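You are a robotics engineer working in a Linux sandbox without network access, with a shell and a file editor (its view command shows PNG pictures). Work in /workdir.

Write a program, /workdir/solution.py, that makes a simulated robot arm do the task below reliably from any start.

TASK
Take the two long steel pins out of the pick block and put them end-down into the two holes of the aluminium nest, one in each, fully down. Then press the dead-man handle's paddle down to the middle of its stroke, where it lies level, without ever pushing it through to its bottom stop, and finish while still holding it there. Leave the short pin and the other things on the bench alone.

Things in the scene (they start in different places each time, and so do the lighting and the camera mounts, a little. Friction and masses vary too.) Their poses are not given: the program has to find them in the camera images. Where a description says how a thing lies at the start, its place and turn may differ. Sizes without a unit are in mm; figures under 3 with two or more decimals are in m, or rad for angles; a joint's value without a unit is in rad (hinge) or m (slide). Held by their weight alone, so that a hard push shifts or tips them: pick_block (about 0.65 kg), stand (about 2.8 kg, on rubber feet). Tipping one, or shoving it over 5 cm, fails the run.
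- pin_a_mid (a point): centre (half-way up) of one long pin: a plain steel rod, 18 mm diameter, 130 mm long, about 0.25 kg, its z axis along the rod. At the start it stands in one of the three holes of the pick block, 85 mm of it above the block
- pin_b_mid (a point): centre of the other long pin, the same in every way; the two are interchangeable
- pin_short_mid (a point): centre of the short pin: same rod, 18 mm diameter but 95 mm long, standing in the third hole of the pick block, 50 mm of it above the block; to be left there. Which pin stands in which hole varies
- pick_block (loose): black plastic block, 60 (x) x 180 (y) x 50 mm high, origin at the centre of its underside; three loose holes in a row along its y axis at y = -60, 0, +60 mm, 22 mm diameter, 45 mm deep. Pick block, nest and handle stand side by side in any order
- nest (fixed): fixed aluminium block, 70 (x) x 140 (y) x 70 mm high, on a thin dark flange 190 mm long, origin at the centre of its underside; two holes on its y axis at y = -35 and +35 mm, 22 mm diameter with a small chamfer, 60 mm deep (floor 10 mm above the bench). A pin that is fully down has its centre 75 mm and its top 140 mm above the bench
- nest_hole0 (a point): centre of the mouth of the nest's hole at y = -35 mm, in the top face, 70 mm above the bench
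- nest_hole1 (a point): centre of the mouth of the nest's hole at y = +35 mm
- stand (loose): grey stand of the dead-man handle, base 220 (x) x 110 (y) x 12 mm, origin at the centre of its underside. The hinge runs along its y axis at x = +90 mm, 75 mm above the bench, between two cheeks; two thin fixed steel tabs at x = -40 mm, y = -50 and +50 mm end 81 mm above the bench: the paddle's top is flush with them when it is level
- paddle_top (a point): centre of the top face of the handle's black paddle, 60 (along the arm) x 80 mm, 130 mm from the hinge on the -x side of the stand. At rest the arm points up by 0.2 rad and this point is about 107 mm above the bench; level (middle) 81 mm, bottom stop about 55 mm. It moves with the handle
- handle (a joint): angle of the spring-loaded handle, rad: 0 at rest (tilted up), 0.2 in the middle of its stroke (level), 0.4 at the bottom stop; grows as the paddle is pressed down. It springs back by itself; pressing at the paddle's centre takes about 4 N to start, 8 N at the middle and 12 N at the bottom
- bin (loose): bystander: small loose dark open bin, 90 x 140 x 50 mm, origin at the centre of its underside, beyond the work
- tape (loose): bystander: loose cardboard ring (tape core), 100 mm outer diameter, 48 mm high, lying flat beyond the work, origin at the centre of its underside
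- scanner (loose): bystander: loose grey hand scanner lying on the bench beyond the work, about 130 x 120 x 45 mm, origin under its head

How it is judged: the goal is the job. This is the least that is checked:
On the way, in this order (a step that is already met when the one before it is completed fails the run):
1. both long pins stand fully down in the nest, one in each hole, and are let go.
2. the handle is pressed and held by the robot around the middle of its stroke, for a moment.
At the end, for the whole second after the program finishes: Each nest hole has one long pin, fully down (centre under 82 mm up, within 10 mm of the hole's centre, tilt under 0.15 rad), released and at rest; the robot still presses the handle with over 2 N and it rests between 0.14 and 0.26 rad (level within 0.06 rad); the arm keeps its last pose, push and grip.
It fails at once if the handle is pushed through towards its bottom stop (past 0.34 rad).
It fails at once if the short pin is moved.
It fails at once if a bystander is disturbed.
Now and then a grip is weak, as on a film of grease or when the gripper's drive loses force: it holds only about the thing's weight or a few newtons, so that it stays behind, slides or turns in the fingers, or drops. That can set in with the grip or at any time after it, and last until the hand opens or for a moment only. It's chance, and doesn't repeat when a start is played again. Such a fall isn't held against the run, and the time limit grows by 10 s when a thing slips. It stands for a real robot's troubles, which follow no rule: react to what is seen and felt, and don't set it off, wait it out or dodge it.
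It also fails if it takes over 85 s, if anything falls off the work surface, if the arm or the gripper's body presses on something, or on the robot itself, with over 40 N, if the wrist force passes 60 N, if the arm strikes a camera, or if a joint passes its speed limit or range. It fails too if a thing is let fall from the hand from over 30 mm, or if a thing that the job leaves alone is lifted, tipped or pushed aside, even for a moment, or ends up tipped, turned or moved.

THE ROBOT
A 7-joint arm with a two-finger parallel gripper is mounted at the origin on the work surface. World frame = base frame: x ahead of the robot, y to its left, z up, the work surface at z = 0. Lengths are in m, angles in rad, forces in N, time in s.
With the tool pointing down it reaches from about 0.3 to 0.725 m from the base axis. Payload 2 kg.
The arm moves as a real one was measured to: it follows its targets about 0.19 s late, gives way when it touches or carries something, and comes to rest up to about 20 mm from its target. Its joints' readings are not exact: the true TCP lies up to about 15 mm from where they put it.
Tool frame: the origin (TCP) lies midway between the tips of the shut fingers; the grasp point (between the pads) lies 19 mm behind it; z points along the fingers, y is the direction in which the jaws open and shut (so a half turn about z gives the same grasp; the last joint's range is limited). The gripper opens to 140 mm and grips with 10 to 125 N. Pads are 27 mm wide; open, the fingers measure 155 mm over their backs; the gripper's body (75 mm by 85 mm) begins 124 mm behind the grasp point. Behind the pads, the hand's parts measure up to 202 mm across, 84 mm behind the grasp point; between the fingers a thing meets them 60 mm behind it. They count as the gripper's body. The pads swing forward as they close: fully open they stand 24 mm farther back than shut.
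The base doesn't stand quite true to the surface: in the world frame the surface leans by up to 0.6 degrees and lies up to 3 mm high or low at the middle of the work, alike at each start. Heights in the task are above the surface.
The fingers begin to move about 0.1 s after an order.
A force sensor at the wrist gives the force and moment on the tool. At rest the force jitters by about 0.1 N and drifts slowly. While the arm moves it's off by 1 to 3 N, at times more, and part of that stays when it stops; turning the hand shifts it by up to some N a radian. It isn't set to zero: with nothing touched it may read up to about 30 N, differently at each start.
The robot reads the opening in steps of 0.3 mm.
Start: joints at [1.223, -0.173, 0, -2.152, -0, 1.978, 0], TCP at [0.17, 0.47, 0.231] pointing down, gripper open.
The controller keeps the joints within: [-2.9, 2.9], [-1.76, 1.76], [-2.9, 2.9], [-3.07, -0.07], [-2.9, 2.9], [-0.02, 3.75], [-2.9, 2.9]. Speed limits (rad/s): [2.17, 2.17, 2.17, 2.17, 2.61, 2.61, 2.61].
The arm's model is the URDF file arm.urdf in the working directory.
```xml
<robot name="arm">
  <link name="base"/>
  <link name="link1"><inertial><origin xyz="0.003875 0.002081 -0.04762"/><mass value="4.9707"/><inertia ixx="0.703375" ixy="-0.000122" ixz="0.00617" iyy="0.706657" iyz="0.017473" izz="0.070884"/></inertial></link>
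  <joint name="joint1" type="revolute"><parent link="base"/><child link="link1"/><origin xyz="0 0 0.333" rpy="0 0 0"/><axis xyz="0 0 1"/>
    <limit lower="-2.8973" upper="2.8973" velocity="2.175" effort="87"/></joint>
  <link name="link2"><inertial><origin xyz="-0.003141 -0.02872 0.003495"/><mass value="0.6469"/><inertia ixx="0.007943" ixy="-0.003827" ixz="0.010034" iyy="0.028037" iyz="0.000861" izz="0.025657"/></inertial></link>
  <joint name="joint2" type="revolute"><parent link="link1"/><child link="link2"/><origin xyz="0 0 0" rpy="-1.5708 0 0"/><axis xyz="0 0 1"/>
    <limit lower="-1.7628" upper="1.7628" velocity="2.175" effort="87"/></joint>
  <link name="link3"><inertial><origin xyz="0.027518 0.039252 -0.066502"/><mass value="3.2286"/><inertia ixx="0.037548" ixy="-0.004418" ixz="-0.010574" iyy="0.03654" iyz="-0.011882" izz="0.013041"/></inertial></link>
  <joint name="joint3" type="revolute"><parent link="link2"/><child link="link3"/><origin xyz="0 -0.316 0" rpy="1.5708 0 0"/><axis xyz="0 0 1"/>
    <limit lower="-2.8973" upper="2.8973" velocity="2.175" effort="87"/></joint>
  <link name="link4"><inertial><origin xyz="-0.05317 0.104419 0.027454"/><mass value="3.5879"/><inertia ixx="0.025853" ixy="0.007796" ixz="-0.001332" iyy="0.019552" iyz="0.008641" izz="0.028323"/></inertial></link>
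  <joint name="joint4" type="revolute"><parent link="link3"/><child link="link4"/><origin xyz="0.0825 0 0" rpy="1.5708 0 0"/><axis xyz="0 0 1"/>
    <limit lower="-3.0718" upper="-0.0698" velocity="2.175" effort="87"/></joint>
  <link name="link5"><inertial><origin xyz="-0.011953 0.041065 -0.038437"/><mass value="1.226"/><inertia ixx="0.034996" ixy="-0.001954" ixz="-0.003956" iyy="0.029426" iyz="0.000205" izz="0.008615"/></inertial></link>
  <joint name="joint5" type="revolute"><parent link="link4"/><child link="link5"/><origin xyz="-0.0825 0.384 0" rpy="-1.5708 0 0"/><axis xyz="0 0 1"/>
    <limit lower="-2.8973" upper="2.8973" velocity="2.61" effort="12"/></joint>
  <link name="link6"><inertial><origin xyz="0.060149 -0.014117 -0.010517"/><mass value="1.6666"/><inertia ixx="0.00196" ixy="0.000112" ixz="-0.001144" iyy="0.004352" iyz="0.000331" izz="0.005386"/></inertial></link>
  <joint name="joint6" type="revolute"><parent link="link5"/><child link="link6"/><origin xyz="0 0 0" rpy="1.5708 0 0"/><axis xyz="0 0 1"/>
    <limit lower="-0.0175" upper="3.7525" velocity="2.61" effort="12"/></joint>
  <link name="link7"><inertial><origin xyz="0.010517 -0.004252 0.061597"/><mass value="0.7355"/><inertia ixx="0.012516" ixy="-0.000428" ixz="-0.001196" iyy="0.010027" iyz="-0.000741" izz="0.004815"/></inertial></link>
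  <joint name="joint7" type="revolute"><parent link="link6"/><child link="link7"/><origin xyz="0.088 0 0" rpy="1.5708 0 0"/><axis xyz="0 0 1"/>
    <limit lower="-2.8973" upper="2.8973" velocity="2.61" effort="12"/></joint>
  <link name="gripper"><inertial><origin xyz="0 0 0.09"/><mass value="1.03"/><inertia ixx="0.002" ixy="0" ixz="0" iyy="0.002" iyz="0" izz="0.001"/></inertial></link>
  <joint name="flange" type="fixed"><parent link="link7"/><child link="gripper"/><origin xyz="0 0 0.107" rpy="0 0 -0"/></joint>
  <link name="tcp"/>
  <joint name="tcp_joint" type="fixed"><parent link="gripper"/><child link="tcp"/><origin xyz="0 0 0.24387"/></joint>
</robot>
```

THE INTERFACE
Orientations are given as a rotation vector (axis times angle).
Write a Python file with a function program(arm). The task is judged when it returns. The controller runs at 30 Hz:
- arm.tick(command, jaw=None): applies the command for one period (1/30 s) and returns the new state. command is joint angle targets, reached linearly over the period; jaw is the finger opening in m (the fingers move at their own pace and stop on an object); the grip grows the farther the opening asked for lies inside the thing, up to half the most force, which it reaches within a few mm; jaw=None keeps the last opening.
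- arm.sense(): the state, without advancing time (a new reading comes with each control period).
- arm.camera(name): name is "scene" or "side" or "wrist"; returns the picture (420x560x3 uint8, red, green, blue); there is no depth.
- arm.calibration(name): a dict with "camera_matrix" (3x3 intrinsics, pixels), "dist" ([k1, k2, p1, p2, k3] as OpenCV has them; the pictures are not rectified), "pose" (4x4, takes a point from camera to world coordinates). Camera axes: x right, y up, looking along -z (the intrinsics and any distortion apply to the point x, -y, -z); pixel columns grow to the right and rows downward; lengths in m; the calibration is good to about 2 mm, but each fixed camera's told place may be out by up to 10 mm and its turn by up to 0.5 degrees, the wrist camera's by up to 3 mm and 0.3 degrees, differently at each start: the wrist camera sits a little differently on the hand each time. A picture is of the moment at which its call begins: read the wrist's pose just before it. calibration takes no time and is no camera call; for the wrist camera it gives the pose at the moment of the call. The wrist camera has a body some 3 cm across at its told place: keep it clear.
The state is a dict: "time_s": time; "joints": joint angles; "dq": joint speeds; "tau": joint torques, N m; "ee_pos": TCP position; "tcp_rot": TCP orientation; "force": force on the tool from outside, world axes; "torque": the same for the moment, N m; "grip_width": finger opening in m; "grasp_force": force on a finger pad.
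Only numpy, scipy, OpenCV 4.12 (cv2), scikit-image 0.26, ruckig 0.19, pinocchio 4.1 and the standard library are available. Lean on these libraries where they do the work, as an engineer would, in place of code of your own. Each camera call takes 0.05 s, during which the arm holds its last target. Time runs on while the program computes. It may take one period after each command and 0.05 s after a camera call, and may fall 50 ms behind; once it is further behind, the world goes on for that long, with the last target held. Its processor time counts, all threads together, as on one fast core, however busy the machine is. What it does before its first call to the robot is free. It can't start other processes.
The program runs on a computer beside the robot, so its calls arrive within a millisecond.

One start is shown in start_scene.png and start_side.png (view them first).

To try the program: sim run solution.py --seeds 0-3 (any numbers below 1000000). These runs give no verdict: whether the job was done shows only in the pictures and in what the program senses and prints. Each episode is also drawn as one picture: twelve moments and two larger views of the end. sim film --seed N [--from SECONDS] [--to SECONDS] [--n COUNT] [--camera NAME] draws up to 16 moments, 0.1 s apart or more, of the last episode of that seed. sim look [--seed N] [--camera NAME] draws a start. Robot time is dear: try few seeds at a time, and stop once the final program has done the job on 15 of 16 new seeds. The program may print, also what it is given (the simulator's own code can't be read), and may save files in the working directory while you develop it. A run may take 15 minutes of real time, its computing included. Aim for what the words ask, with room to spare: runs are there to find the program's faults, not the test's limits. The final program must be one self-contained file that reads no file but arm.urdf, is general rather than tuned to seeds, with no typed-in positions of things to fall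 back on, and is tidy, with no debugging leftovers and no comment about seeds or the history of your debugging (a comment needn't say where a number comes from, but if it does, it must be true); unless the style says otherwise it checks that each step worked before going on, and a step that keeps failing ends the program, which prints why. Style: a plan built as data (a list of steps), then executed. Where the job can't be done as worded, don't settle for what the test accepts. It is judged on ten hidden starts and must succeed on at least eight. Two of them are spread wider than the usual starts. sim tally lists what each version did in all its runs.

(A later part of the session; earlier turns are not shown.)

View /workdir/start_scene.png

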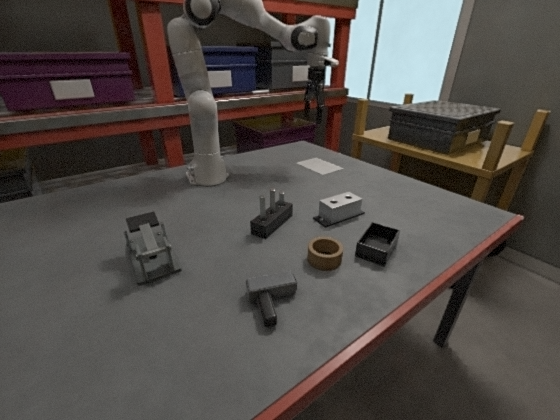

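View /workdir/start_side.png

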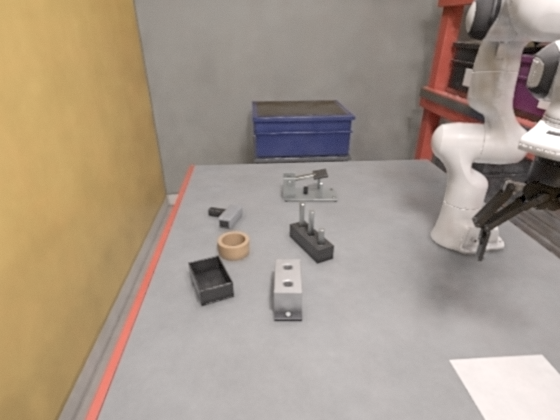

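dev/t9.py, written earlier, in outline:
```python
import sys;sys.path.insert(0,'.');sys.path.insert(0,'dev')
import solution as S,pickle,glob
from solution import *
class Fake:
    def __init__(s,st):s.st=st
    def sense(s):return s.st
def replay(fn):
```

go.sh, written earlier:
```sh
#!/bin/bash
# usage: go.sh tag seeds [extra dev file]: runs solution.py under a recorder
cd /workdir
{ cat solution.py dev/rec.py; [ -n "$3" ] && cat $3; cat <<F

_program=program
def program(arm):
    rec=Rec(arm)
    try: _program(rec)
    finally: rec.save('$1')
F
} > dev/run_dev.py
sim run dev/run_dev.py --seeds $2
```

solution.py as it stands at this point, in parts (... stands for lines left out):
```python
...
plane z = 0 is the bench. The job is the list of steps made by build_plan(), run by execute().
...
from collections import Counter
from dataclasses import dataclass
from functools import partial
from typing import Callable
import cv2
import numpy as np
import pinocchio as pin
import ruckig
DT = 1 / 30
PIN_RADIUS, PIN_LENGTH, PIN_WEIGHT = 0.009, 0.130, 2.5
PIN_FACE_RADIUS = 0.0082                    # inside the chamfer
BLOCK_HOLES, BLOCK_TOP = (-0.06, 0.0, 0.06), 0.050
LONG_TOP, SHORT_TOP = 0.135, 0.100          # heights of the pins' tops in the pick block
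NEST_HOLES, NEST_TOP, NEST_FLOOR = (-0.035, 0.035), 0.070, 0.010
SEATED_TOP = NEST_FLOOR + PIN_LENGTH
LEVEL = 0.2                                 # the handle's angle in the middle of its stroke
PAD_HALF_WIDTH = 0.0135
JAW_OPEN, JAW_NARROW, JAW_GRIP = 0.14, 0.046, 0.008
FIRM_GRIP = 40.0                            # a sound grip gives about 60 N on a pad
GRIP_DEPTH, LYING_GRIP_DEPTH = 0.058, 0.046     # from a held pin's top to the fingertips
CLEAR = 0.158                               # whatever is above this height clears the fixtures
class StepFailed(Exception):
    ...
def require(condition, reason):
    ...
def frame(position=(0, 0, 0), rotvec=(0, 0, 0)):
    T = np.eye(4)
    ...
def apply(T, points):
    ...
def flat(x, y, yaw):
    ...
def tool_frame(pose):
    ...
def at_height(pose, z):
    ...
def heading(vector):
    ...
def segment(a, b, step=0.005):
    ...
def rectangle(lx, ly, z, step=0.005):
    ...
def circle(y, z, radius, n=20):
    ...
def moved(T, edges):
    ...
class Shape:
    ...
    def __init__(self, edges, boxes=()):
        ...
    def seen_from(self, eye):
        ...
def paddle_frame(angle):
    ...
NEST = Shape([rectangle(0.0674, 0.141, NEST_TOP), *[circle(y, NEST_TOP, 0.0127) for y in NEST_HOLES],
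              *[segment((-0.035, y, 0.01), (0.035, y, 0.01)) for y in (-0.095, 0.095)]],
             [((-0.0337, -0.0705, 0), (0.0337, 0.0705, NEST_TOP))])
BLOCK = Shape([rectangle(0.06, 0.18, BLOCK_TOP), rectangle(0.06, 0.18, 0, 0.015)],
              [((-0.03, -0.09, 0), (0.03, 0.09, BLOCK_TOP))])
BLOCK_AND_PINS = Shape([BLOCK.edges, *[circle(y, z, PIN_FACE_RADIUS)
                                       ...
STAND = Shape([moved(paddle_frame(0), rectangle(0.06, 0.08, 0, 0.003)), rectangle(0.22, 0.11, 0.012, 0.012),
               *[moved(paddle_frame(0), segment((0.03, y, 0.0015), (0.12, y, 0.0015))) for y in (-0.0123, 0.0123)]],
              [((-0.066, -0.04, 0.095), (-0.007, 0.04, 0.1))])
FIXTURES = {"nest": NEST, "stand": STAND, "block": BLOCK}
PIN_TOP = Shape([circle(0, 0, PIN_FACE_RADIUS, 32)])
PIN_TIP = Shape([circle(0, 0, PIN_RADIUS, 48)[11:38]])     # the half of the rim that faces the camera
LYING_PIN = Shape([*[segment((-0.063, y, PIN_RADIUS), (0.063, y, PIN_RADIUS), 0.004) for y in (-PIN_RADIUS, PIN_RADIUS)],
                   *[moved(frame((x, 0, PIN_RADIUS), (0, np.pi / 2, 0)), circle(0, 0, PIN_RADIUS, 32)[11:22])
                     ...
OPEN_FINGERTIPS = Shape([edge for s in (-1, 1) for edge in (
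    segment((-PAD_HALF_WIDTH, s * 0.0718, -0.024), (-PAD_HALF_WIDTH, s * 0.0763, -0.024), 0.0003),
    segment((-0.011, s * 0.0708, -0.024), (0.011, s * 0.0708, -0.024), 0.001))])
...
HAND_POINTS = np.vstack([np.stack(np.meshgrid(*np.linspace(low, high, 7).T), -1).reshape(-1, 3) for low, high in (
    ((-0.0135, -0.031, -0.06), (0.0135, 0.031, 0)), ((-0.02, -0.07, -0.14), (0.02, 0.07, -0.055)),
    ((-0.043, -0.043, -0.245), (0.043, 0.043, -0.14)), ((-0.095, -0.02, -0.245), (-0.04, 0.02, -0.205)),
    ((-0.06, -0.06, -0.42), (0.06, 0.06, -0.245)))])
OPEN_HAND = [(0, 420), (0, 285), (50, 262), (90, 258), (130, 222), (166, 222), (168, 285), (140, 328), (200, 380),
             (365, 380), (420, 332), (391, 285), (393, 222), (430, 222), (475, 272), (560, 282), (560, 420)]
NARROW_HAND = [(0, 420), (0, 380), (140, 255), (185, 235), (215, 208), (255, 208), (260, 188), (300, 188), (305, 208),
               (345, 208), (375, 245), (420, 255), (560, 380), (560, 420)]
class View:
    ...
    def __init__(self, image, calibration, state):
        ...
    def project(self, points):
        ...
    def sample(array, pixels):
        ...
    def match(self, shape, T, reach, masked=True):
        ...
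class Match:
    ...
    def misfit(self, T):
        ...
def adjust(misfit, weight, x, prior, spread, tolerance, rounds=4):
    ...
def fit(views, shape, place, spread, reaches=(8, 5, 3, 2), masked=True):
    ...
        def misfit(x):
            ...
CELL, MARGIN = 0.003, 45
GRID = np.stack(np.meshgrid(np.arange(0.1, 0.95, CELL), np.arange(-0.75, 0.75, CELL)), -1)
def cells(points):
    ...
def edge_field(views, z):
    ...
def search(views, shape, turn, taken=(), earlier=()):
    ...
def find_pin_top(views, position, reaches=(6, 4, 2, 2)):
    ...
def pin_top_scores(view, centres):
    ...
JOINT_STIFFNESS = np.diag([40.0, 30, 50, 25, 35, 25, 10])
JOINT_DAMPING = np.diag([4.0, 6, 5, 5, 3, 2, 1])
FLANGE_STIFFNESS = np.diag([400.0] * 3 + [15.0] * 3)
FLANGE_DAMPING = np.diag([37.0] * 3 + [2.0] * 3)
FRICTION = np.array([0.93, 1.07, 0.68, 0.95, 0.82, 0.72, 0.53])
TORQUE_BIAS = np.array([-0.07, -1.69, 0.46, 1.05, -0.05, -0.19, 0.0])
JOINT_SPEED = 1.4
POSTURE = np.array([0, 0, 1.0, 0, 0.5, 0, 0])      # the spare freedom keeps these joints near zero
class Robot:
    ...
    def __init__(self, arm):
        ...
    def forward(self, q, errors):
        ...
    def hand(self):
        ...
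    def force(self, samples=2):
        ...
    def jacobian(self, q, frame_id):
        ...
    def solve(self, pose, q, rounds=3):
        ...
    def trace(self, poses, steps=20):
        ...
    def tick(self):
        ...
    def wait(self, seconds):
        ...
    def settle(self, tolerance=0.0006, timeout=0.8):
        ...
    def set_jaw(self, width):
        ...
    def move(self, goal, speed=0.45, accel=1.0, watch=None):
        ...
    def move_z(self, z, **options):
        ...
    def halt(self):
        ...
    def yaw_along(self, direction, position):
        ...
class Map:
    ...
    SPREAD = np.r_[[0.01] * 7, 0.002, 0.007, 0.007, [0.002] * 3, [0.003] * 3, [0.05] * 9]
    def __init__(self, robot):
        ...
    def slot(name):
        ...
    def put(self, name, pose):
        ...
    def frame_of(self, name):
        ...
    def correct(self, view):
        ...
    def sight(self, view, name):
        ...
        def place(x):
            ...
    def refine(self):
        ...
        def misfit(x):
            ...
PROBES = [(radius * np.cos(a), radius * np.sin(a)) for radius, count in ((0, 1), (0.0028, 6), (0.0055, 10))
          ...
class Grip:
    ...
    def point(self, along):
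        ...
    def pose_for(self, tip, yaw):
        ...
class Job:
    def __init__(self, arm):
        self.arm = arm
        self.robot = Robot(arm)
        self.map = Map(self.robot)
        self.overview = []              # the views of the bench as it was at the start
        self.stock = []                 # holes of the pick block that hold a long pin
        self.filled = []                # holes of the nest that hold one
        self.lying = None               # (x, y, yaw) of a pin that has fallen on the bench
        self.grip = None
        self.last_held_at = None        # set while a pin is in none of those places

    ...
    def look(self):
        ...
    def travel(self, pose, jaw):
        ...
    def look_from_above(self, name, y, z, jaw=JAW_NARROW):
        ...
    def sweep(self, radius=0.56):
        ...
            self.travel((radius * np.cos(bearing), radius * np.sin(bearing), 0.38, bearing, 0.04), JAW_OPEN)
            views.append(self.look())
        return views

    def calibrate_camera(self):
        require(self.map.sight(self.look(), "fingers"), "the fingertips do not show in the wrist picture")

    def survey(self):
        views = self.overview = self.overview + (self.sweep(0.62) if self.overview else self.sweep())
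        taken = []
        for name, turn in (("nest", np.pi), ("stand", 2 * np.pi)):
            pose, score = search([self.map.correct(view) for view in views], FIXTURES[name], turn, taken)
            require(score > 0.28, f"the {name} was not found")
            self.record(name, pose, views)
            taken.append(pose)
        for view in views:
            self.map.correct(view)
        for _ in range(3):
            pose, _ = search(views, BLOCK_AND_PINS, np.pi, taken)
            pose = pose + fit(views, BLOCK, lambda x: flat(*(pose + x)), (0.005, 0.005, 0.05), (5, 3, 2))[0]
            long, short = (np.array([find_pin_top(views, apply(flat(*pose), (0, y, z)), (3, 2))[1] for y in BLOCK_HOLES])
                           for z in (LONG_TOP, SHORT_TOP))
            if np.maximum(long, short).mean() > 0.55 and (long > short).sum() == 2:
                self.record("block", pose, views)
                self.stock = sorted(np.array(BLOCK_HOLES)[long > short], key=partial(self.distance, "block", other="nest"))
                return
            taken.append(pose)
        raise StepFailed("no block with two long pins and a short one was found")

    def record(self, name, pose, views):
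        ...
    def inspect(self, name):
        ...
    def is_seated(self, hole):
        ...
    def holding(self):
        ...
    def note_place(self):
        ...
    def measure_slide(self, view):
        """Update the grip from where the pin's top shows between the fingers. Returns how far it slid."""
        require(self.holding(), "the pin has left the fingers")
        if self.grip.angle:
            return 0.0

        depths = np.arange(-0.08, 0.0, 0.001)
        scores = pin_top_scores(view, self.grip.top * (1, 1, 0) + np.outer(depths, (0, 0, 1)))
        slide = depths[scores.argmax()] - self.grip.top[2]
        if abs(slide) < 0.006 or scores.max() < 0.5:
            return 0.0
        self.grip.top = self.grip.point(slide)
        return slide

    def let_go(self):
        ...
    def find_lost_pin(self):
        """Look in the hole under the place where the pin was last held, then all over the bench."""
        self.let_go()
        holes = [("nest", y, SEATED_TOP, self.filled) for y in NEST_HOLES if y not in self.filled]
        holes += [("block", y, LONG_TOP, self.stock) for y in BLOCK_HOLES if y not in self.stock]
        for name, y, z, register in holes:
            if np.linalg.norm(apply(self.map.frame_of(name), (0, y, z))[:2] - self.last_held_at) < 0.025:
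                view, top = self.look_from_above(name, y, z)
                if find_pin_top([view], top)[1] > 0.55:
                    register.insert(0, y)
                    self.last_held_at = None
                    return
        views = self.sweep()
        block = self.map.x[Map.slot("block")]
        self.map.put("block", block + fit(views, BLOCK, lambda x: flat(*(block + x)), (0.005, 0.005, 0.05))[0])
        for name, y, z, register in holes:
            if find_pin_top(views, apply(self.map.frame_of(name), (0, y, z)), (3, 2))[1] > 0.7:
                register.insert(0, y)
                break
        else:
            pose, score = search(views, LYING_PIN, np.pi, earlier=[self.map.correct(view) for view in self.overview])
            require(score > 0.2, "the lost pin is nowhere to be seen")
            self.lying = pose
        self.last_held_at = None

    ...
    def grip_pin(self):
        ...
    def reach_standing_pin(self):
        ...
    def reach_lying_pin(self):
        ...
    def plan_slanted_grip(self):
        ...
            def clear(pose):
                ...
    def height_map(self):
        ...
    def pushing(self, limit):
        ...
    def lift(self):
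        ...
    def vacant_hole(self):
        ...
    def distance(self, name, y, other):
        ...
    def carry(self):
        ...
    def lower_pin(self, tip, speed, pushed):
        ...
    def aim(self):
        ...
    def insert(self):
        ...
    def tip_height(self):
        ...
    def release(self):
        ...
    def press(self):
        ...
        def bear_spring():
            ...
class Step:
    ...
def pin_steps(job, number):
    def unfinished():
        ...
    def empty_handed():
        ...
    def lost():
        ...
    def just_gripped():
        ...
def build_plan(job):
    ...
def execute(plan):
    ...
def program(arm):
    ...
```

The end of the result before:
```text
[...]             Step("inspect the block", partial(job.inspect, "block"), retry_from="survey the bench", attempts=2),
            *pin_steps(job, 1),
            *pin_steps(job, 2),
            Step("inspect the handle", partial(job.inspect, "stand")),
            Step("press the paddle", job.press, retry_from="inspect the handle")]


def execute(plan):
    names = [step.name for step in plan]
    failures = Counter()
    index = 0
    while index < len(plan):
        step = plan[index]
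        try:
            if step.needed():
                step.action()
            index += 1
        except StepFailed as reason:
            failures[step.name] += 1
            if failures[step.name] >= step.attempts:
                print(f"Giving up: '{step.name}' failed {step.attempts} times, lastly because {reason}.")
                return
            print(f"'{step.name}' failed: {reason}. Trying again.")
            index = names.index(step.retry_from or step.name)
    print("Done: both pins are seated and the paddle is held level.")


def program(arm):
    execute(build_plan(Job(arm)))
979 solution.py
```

```bash
cd /workdir; python - <<'E'
s=open('solution.py').read()
def rep(a,b):
    global s
    assert s.count(a)==1,(s.count(a),a);s=s.replace(a,b)
rep('''        self.stock = []                 # holes of the pick block that hold a long pin
''','''        self.long_holes = []            # holes of the pick block that held a long pin at the start
        self.stock = []                 # those that still do
''')
rep("# holes of the nest that hold one","# holes of the nest that hold a pin")
rep('''                self.stock = sorted(np.array(BLOCK_HOLES)[long > short], key=partial(self.distance, "block", other="nest"))
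''','''                self.long_holes = [y for y, is_long in zip(BLOCK_HOLES, long > short) if is_long]
                self.stock = sorted(self.long_holes, key=partial(self.distance, "block", other="nest"))
''')
rep("for y in BLOCK_HOLES if y not in self.stock]","for y in self.long_holes if y not in self.stock]")
rep('''            return 0.0

        depths''','''            return 0.0
        depths''')
rep('''    def survey(self):
''','''    def survey(self):
        """Find the three fixtures, and tell the long pins from the short one by the height of their tops."""
''')
open('solution.py','w').write(s)
E
sim run solution.py --seeds 100-107
```

```text
seed 100: ran (61.38 s, 1.28 s of it while the program computed)
  peaks (forces smoothed over 0.04 s; joint_speed as a share of its limit): {'wrist_N': 8.55, 'joint_speed': 0.45}
  printed:
    'lift pin 2' failed: the grip gave way, so the pin was set down again. Trying again.
    Done: both pins are seated and the paddle is held level.
seed 101: ran (48.6 s, 1.27 s of it while the program computed)
  peaks (forces smoothed over 0.04 s; joint_speed as a share of its limit): {'wrist_N': 8.66, 'joint_speed': 0.55}
  printed:
    Done: both pins are seated and the paddle is held level.
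seed 102: ran (47.32 s, 1.28 s of it while the program computed)
  peaks (forces smoothed over 0.04 s; joint_speed as a share of its limit): {'wrist_N': 8.74, 'joint_speed': 0.54}
  printed:
    Done: both pins are seated and the paddle is held level.
seed 103: ran (49.12 s, 1.35 s of it while the program computed)
  peaks (forces smoothed over 0.04 s; joint_speed as a share of its limit): {'wrist_N': 8.47, 'joint_speed': 0.54}
  printed:
    Done: both pins are seated and the paddle is held level.
seed 104: ran (49.67 s, 1.4 s of it while the program computed)
  peaks (forces smoothed over 0.04 s; joint_speed as a share of its limit): {'wrist_N': 8.8, 'joint_speed': 0.54}
  printed:
    Done: both pins are seated and the paddle is held level.
seed 105: ran (57.59 s, 1.41 s of it while the program computed)
  peaks (forces smoothed over 0.04 s; joint_speed as a share of its limit): {'wrist_N': 8.68, 'joint_speed': 0.53}
  printed:
    'release pin 2' failed: the pin is not seen fully down in its hole. Trying again.
    Done: both pins are seated and the paddle is held level.
seed 106: ran (50.55 s, 1.42 s of it while the program computed)
  peaks (forces smoothed over 0.04 s; joint_speed as a share of its limit): {'wrist_N': 8.63, 'joint_speed': 0.4}
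  printed:
    Done: both pins are seated and the paddle is held level.
seed 107: ran (48.05 s, 1.48 s of it while the program computed)
  peaks (forces smoothed over 0.04 s; joint_speed as a share of its limit): {'wrist_N': 8.49, 'joint_speed': 0.55}
  printed:
    Done: both pins are seated and the paddle is held level.
seed 100 drawn, picture: /workdir/pics/film_42_100.png
seed 101 drawn, picture: /workdir/pics/film_42_101.png
seed 102 drawn, picture: /workdir/pics/film_42_102.png
seed 103 drawn, picture: /workdir/pics/film_42_103.png
seed 104 drawn, picture: /workdir/pics/film_42_104.png
seed 105 drawn, picture: /workdir/pics/film_42_105.png
seed 106 drawn, picture: /workdir/pics/film_42_106.png
seed 107 drawn, picture: /workdir/pics/film_42_107.png
8 run
```

```bash
cd /workdir; cat > dev/ends.py <<'E'
import cv2,numpy as np,sys
I=[]
for f in sys.argv[1:]:
    im=cv2.imread(f)[675:];im=np.hstack([cv2.resize(im[:,:600],(300,225),interpolation=cv2.INTER_AREA).repeat(1,0)[:225].copy(),]) if 0 else im
    a=cv2.resize(im[60:390,100:500],(400,330));b=im[120:450,680:1120];t=np.hstack([a,b]);cv2.putText(t,f.split('_')[-1][:-4],(5,25),0,.8,(0,255,255),2);I.append(t)
cv2.imwrite('a.png',np.vstack([np.hstack(I[i:i+2]) for i in range(0,len(I),2)]))
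E
python dev/ends.py pics/film_42_10?.png; sim film --seed 105 --from 38.5 --to 47 --n 12 --camera wrist
```

View /workdir/a.png

```text
picture: /workdir/pics/part_1_105.png
```

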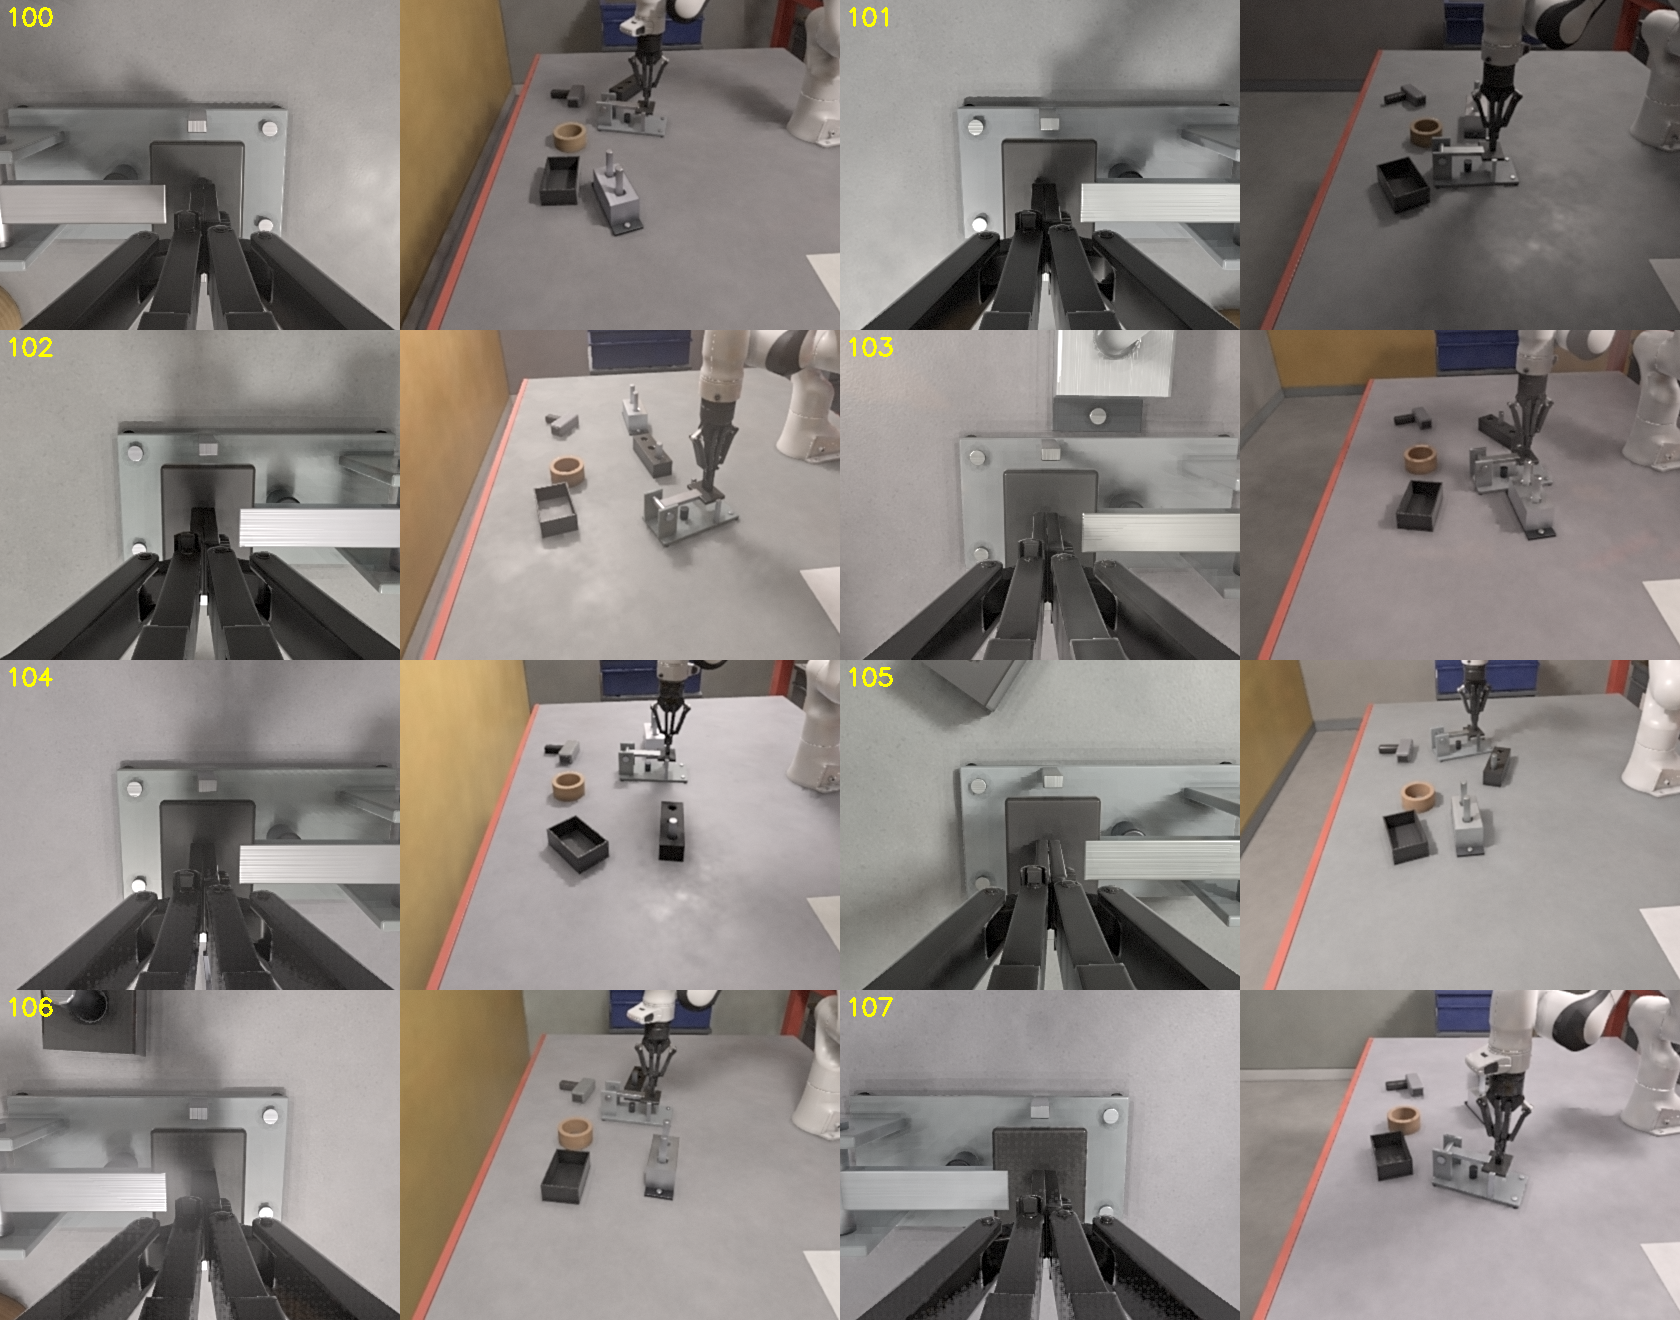

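View /workdir/pics/part_1_105.png

```bash
cd /workdir; dev/go.sh r4 105 dev/verbose.py
```

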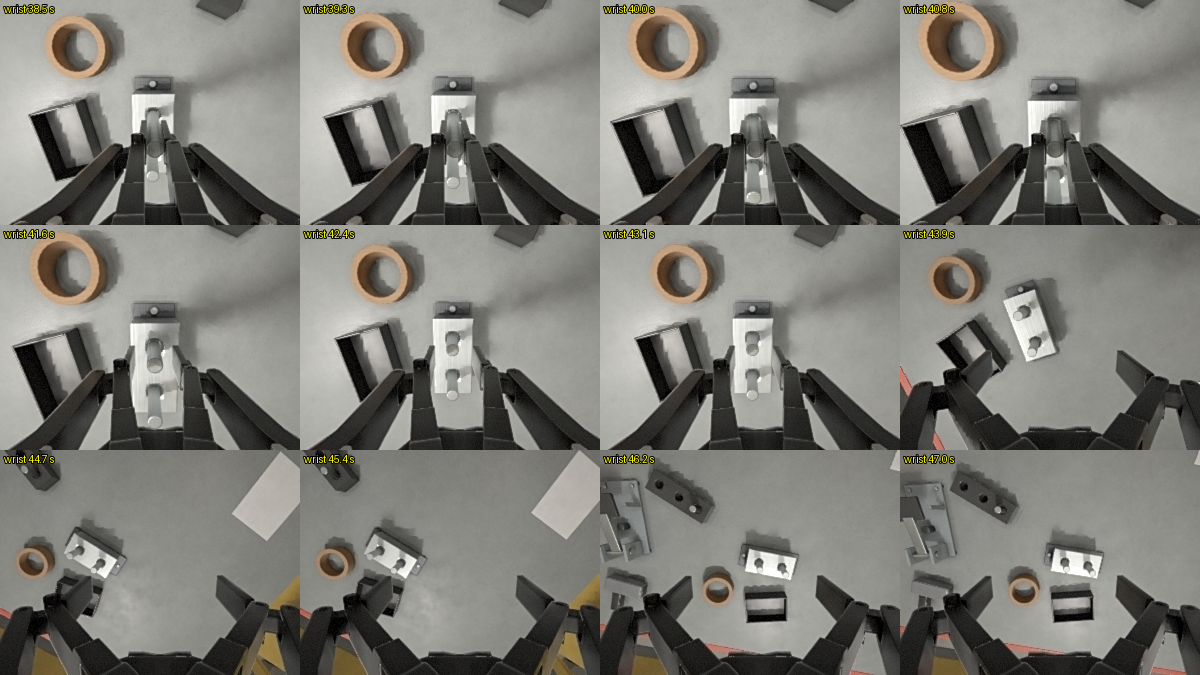

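```text
seed 105: ran (63.76 s, 1.41 s of it while the program computed)
  peaks (forces smoothed over 0.04 s; joint_speed as a share of its limit): {'wrist_N': 8.7, 'joint_speed': 0.53}
  printed:
          search [0.61 0.19 0.  ] 0.62
          search [ 0.57 -0.27  0.24] 0.53
          search [ 0.47 -0.1   2.8 ] 0.43
          top 4 [0.96 0.73 0.28] 0.96
          top 4 [0.93 0.58 0.25] 0.98
          top 4 [0.4  0.44 0.32] 1.0
          top 4 [-0.42  0.41 -0.04] 0.53
     t=6.9 survey (array([ 0.6 ,  0.19,  0.02,  0.57, -0.27,  0.25,  0.47, -0.11,  2.78]), [0.0, 0.06])
          top 1 [ 0.37  0.23 -0.01] 1.0
    'lift pin 1' failed: the grip gave way, so the pin was set down again. Trying again.
          top 1 [ 1.24 -0.14 -0.01] 1.0
     t=19.4 find_lost_pin ([0.0, 0.06], [], None)
          top 1 [ 1.24 -0.19 -0.01] 1.0
          slide -58 0.76
          slide -59 0.71
          slide -57 0.71
          nest 1 [0.35 0.2  0.43] 0.87
          tip 1 [ 0.   -0.01] 0.96
     t=30.0 insert tip 13.4
          top 1 [ 0.95 -0.09  0.02] 0.59
          top 1 [ 0.55  0.04 -0.  ] 1.0
          slide -59 0.83
          slide -58 0.73
          slide -58 0.68
          nest 1 [0.46 0.32 1.07] 0.71
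          tip 1 [-0.12 -0.22] 0.84
     t=45.9 insert tip 10.2
    'release pin 2' failed: the pin is not seen fully down in its hole. Trying again.
          top 4 [1.85 0.6  0.04] 0.86
     t=55.4 find_lost_pin ([], [-0.035, 0.035], None)
     t=61.5 press (np.float64(82.54154452584241), array([-2.14,  0.61,  8.55]))
    Done: both pins are seated and the paddle is held level.
     after 1 s: z 82.6 [-2.2   0.63  8.55]
    saved data/r4_3.264.pkl
seed 105 drawn, picture: /workdir/pics/film_43_105.png
1 run
```

```bash
cd /workdir; cat > dev/t11.py <<'E'
import sys;sys.path.insert(0,'dev')
from t9 import *
def ring(view,centres):
    grey = cv2.GaussianBlur(view.image.mean(2), (0, 0), 0.7)
    gradient = np.dstack([cv2.Sobel(grey, -1, 1, 0), cv2.Sobel(grey, -1, 0, 1)]) / 8
    a=np.arange(32)*np.pi/16
    rings = np.array([view.project(centres[:, None] + r * np.c_[np.cos(a), np.sin(a), 0 * a]) for r in np.linspace(PIN_FACE_RADIUS - 0.0006, PIN_RADIUS, 4)])
    outward = (rings[-1] - rings[0]) / np.linalg.norm(rings[-1] - rings[0], axis=-1, keepdims=True)
    g = np.array([view.sample(gradient, r) for r in rings]);across = (g * outward).sum(-1) ** 2;along = (g ** 2).sum(-1) - across
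    return (across / (across + 9 * along + 6)).max(0).mean(1)
G=np.mgrid[-8:9,-8:9,0:1].reshape(3,-1).T*.0005
def one(fn):
    job,V,sh,log=replay(fn);m=job.map;P=[];N=[];ims=[];t=[]
    for v,s in zip(V,sh):
        if not .04<s[1]['grip_width']<.05:continue
        for nm,ys,z in (('nest',NEST_HOLES,.14),('block',BLOCK_HOLES,.135)):
            for y in ys:
                top=apply(m.frame_of(nm),(0,y,z))
                if np.linalg.norm(v.hand[:3,3]-top-(0,0,.025))<.005:
                    f,q=find_pin_top([v],top);sc=ring(v,top+G);P.append((nm[0],round(q,2),round(float(sc.max()),2),round(np.linalg.norm(top+G[sc.argmax()]-f)*1e3,1)))
                    if q<.62:
                        c=v.project(top).astype(int);ims.append(cv2.resize(s[3][c[1]-35:c[1]+25,c[0]-30:c[0]+30,::-1],None,fx=5,fy=5,interpolation=cv2.INTER_CUBIC))
    for y in NEST_HOLES:N.append(ring(V[5],apply(m.frame_of('nest'),(0,y,.14))+G).max())
    for y in BLOCK_HOLES:
        if y not in job.long_holes:N.append(ring(V[6],apply(m.frame_of('block'),(0,y,.135))+G).max())
    print(fn[5:],' '.join('%s%.2f/%.2f(%.1f)'%p for p in P),'NEG',np.array(N));return ims
from multiprocessing import Pool
I=sum(Pool(4).map(one,sorted(glob.glob('data/[rdf][1-4]_*.pkl'))),[]);cv2.imwrite('a.png',np.hstack(I))
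E
OMP_NUM_THREADS=1 python dev/t11.py
```

View /workdir/a.png

```text
d2_4.793.pkl b1.00/0.90(0.1) b0.97/0.92(0.2) b0.94/0.93(0.2) n0.30/0.39(2.7) NEG [0.41 0.48 0.4 ]
d2_8.409.pkl b1.00/0.91(0.6) NEG [0.44 0.5  0.16]
f2_10.296.pkl b0.97/0.89(0.3) n0.78/0.87(0.9) b0.88/0.90(0.4) n0.69/0.86(1.1) NEG [0.25 0.49 0.3 ]
r1_1.154.pkl b0.97/0.91(0.5) n0.91/0.88(1.4) b1.00/0.91(0.2) n0.88/0.86(1.3) NEG [0.43 0.26 0.95]
r2_2.501.pkl b0.84/0.88(0.2) n0.97/0.88(1.1) b0.94/0.90(0.3) n0.91/0.90(0.9) NEG [0.44 0.5  0.22]
r2_3.004.pkl b0.88/0.92(0.9) n0.86/0.79(1.2) b0.88/0.93(0.8) n0.88/0.84(0.5) NEG [0.51 0.39 0.19]
d1_1.776.pkl b1.00/0.94(0.2) NEG [0.42 0.5  0.17]
d1_4.298.pkl b0.75/0.94(0.3) n0.88/0.82(1.4) b0.78/0.94(0.7) n0.88/0.80(0.9) NEG [0.41 0.41 0.17]
r1_3.895.pkl b0.91/0.90(0.4) n0.87/0.80(1.0) b0.84/0.91(0.2) n0.92/0.84(1.2) NEG [0.35 0.39 0.26]
r2_0.134.pkl b0.97/0.86(0.6) n0.97/0.81(1.7) b0.97/0.86(0.3) NEG [0.43 0.5  0.97]
r2_3.949.pkl b0.94/0.94(0.3) NEG [0.47 0.39 0.25]
r2_3.994.pkl b0.92/0.83(0.3) n0.72/0.84(0.8) b0.66/0.92(0.6) n0.78/0.82(1.3) NEG [0.26 0.34 0.25]
d1_9.928.pkl b0.88/0.94(0.7) n0.69/0.77(1.7) b0.97/0.92(0.3) n0.79/0.80(1.0) NEG [0.38 0.38 0.17]
d2_3.282.pkl b0.91/0.89(0.3) NEG [0.47 0.26 0.96]
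f2_0.560.pkl b0.87/0.83(1.1) b0.72/0.86(0.9) b0.87/0.84(1.3) n0.94/0.75(0.9) b0.67/0.80(0.9) b0.72/0.81(1.7) b0.75/0.82(1.1) n0.84/0.77(1.4) NEG [0.45 0.41 0.2 ]
f2_1.544.pkl b1.00/0.96(0.5) n0.97/0.89(0.5) b0.97/0.94(0.6) NEG [0.22 0.52 0.96]
r2_5.900.pkl b0.62/0.91(0.6) n0.84/0.78(1.1) b0.62/0.92(0.5) n0.96/0.82(1.1) NEG [0.42 0.51 0.17]
r3_1.829.pkl b0.97/0.97(0.2) n0.94/0.89(0.9) b1.00/0.98(0.2) n0.88/0.86(0.6) NEG [0.47 0.41 0.12]
f1_3.163.pkl b0.97/0.93(0.4) n0.91/0.94(1.0) b0.91/0.94(0.9) b0.84/0.95(1.1) b0.91/0.94(1.1) NEG [0.36 0.44 0.4 ]
f1_4.211.pkl b0.75/0.91(0.3) n0.79/0.81(1.1) b0.88/0.90(0.4) b0.88/0.89(0.6) b0.84/0.89(0.6) NEG [0.32 0.37 0.16]
r2_1.829.pkl b0.94/0.97(0.4) n0.88/0.87(1.0) b1.00/0.97(0.5) n0.88/0.86(0.9) NEG [0.43 0.41 0.13]
r2_2.107.pkl b0.97/0.92(0.2) n0.66/0.84(0.4) b0.94/0.90(0.3) n0.78/0.81(0.1) NEG [0.22 0.51 0.24]
r3_4.869.pkl b1.00/0.94(0.1) n0.75/0.84(1.3) b1.00/0.94(0.3) n0.81/0.78(1.1) NEG [0.39 0.41 0.16]
r4_3.264.pkl b1.00/0.93(0.3) b1.00/0.93(0.4) b1.00/0.94(0.3) n0.59/0.89(0.4) b1.00/0.95(0.5) n0.44/0.90(0.8) n0.50/0.90(0.8) NEG [0.46 0.4  0.16]
```

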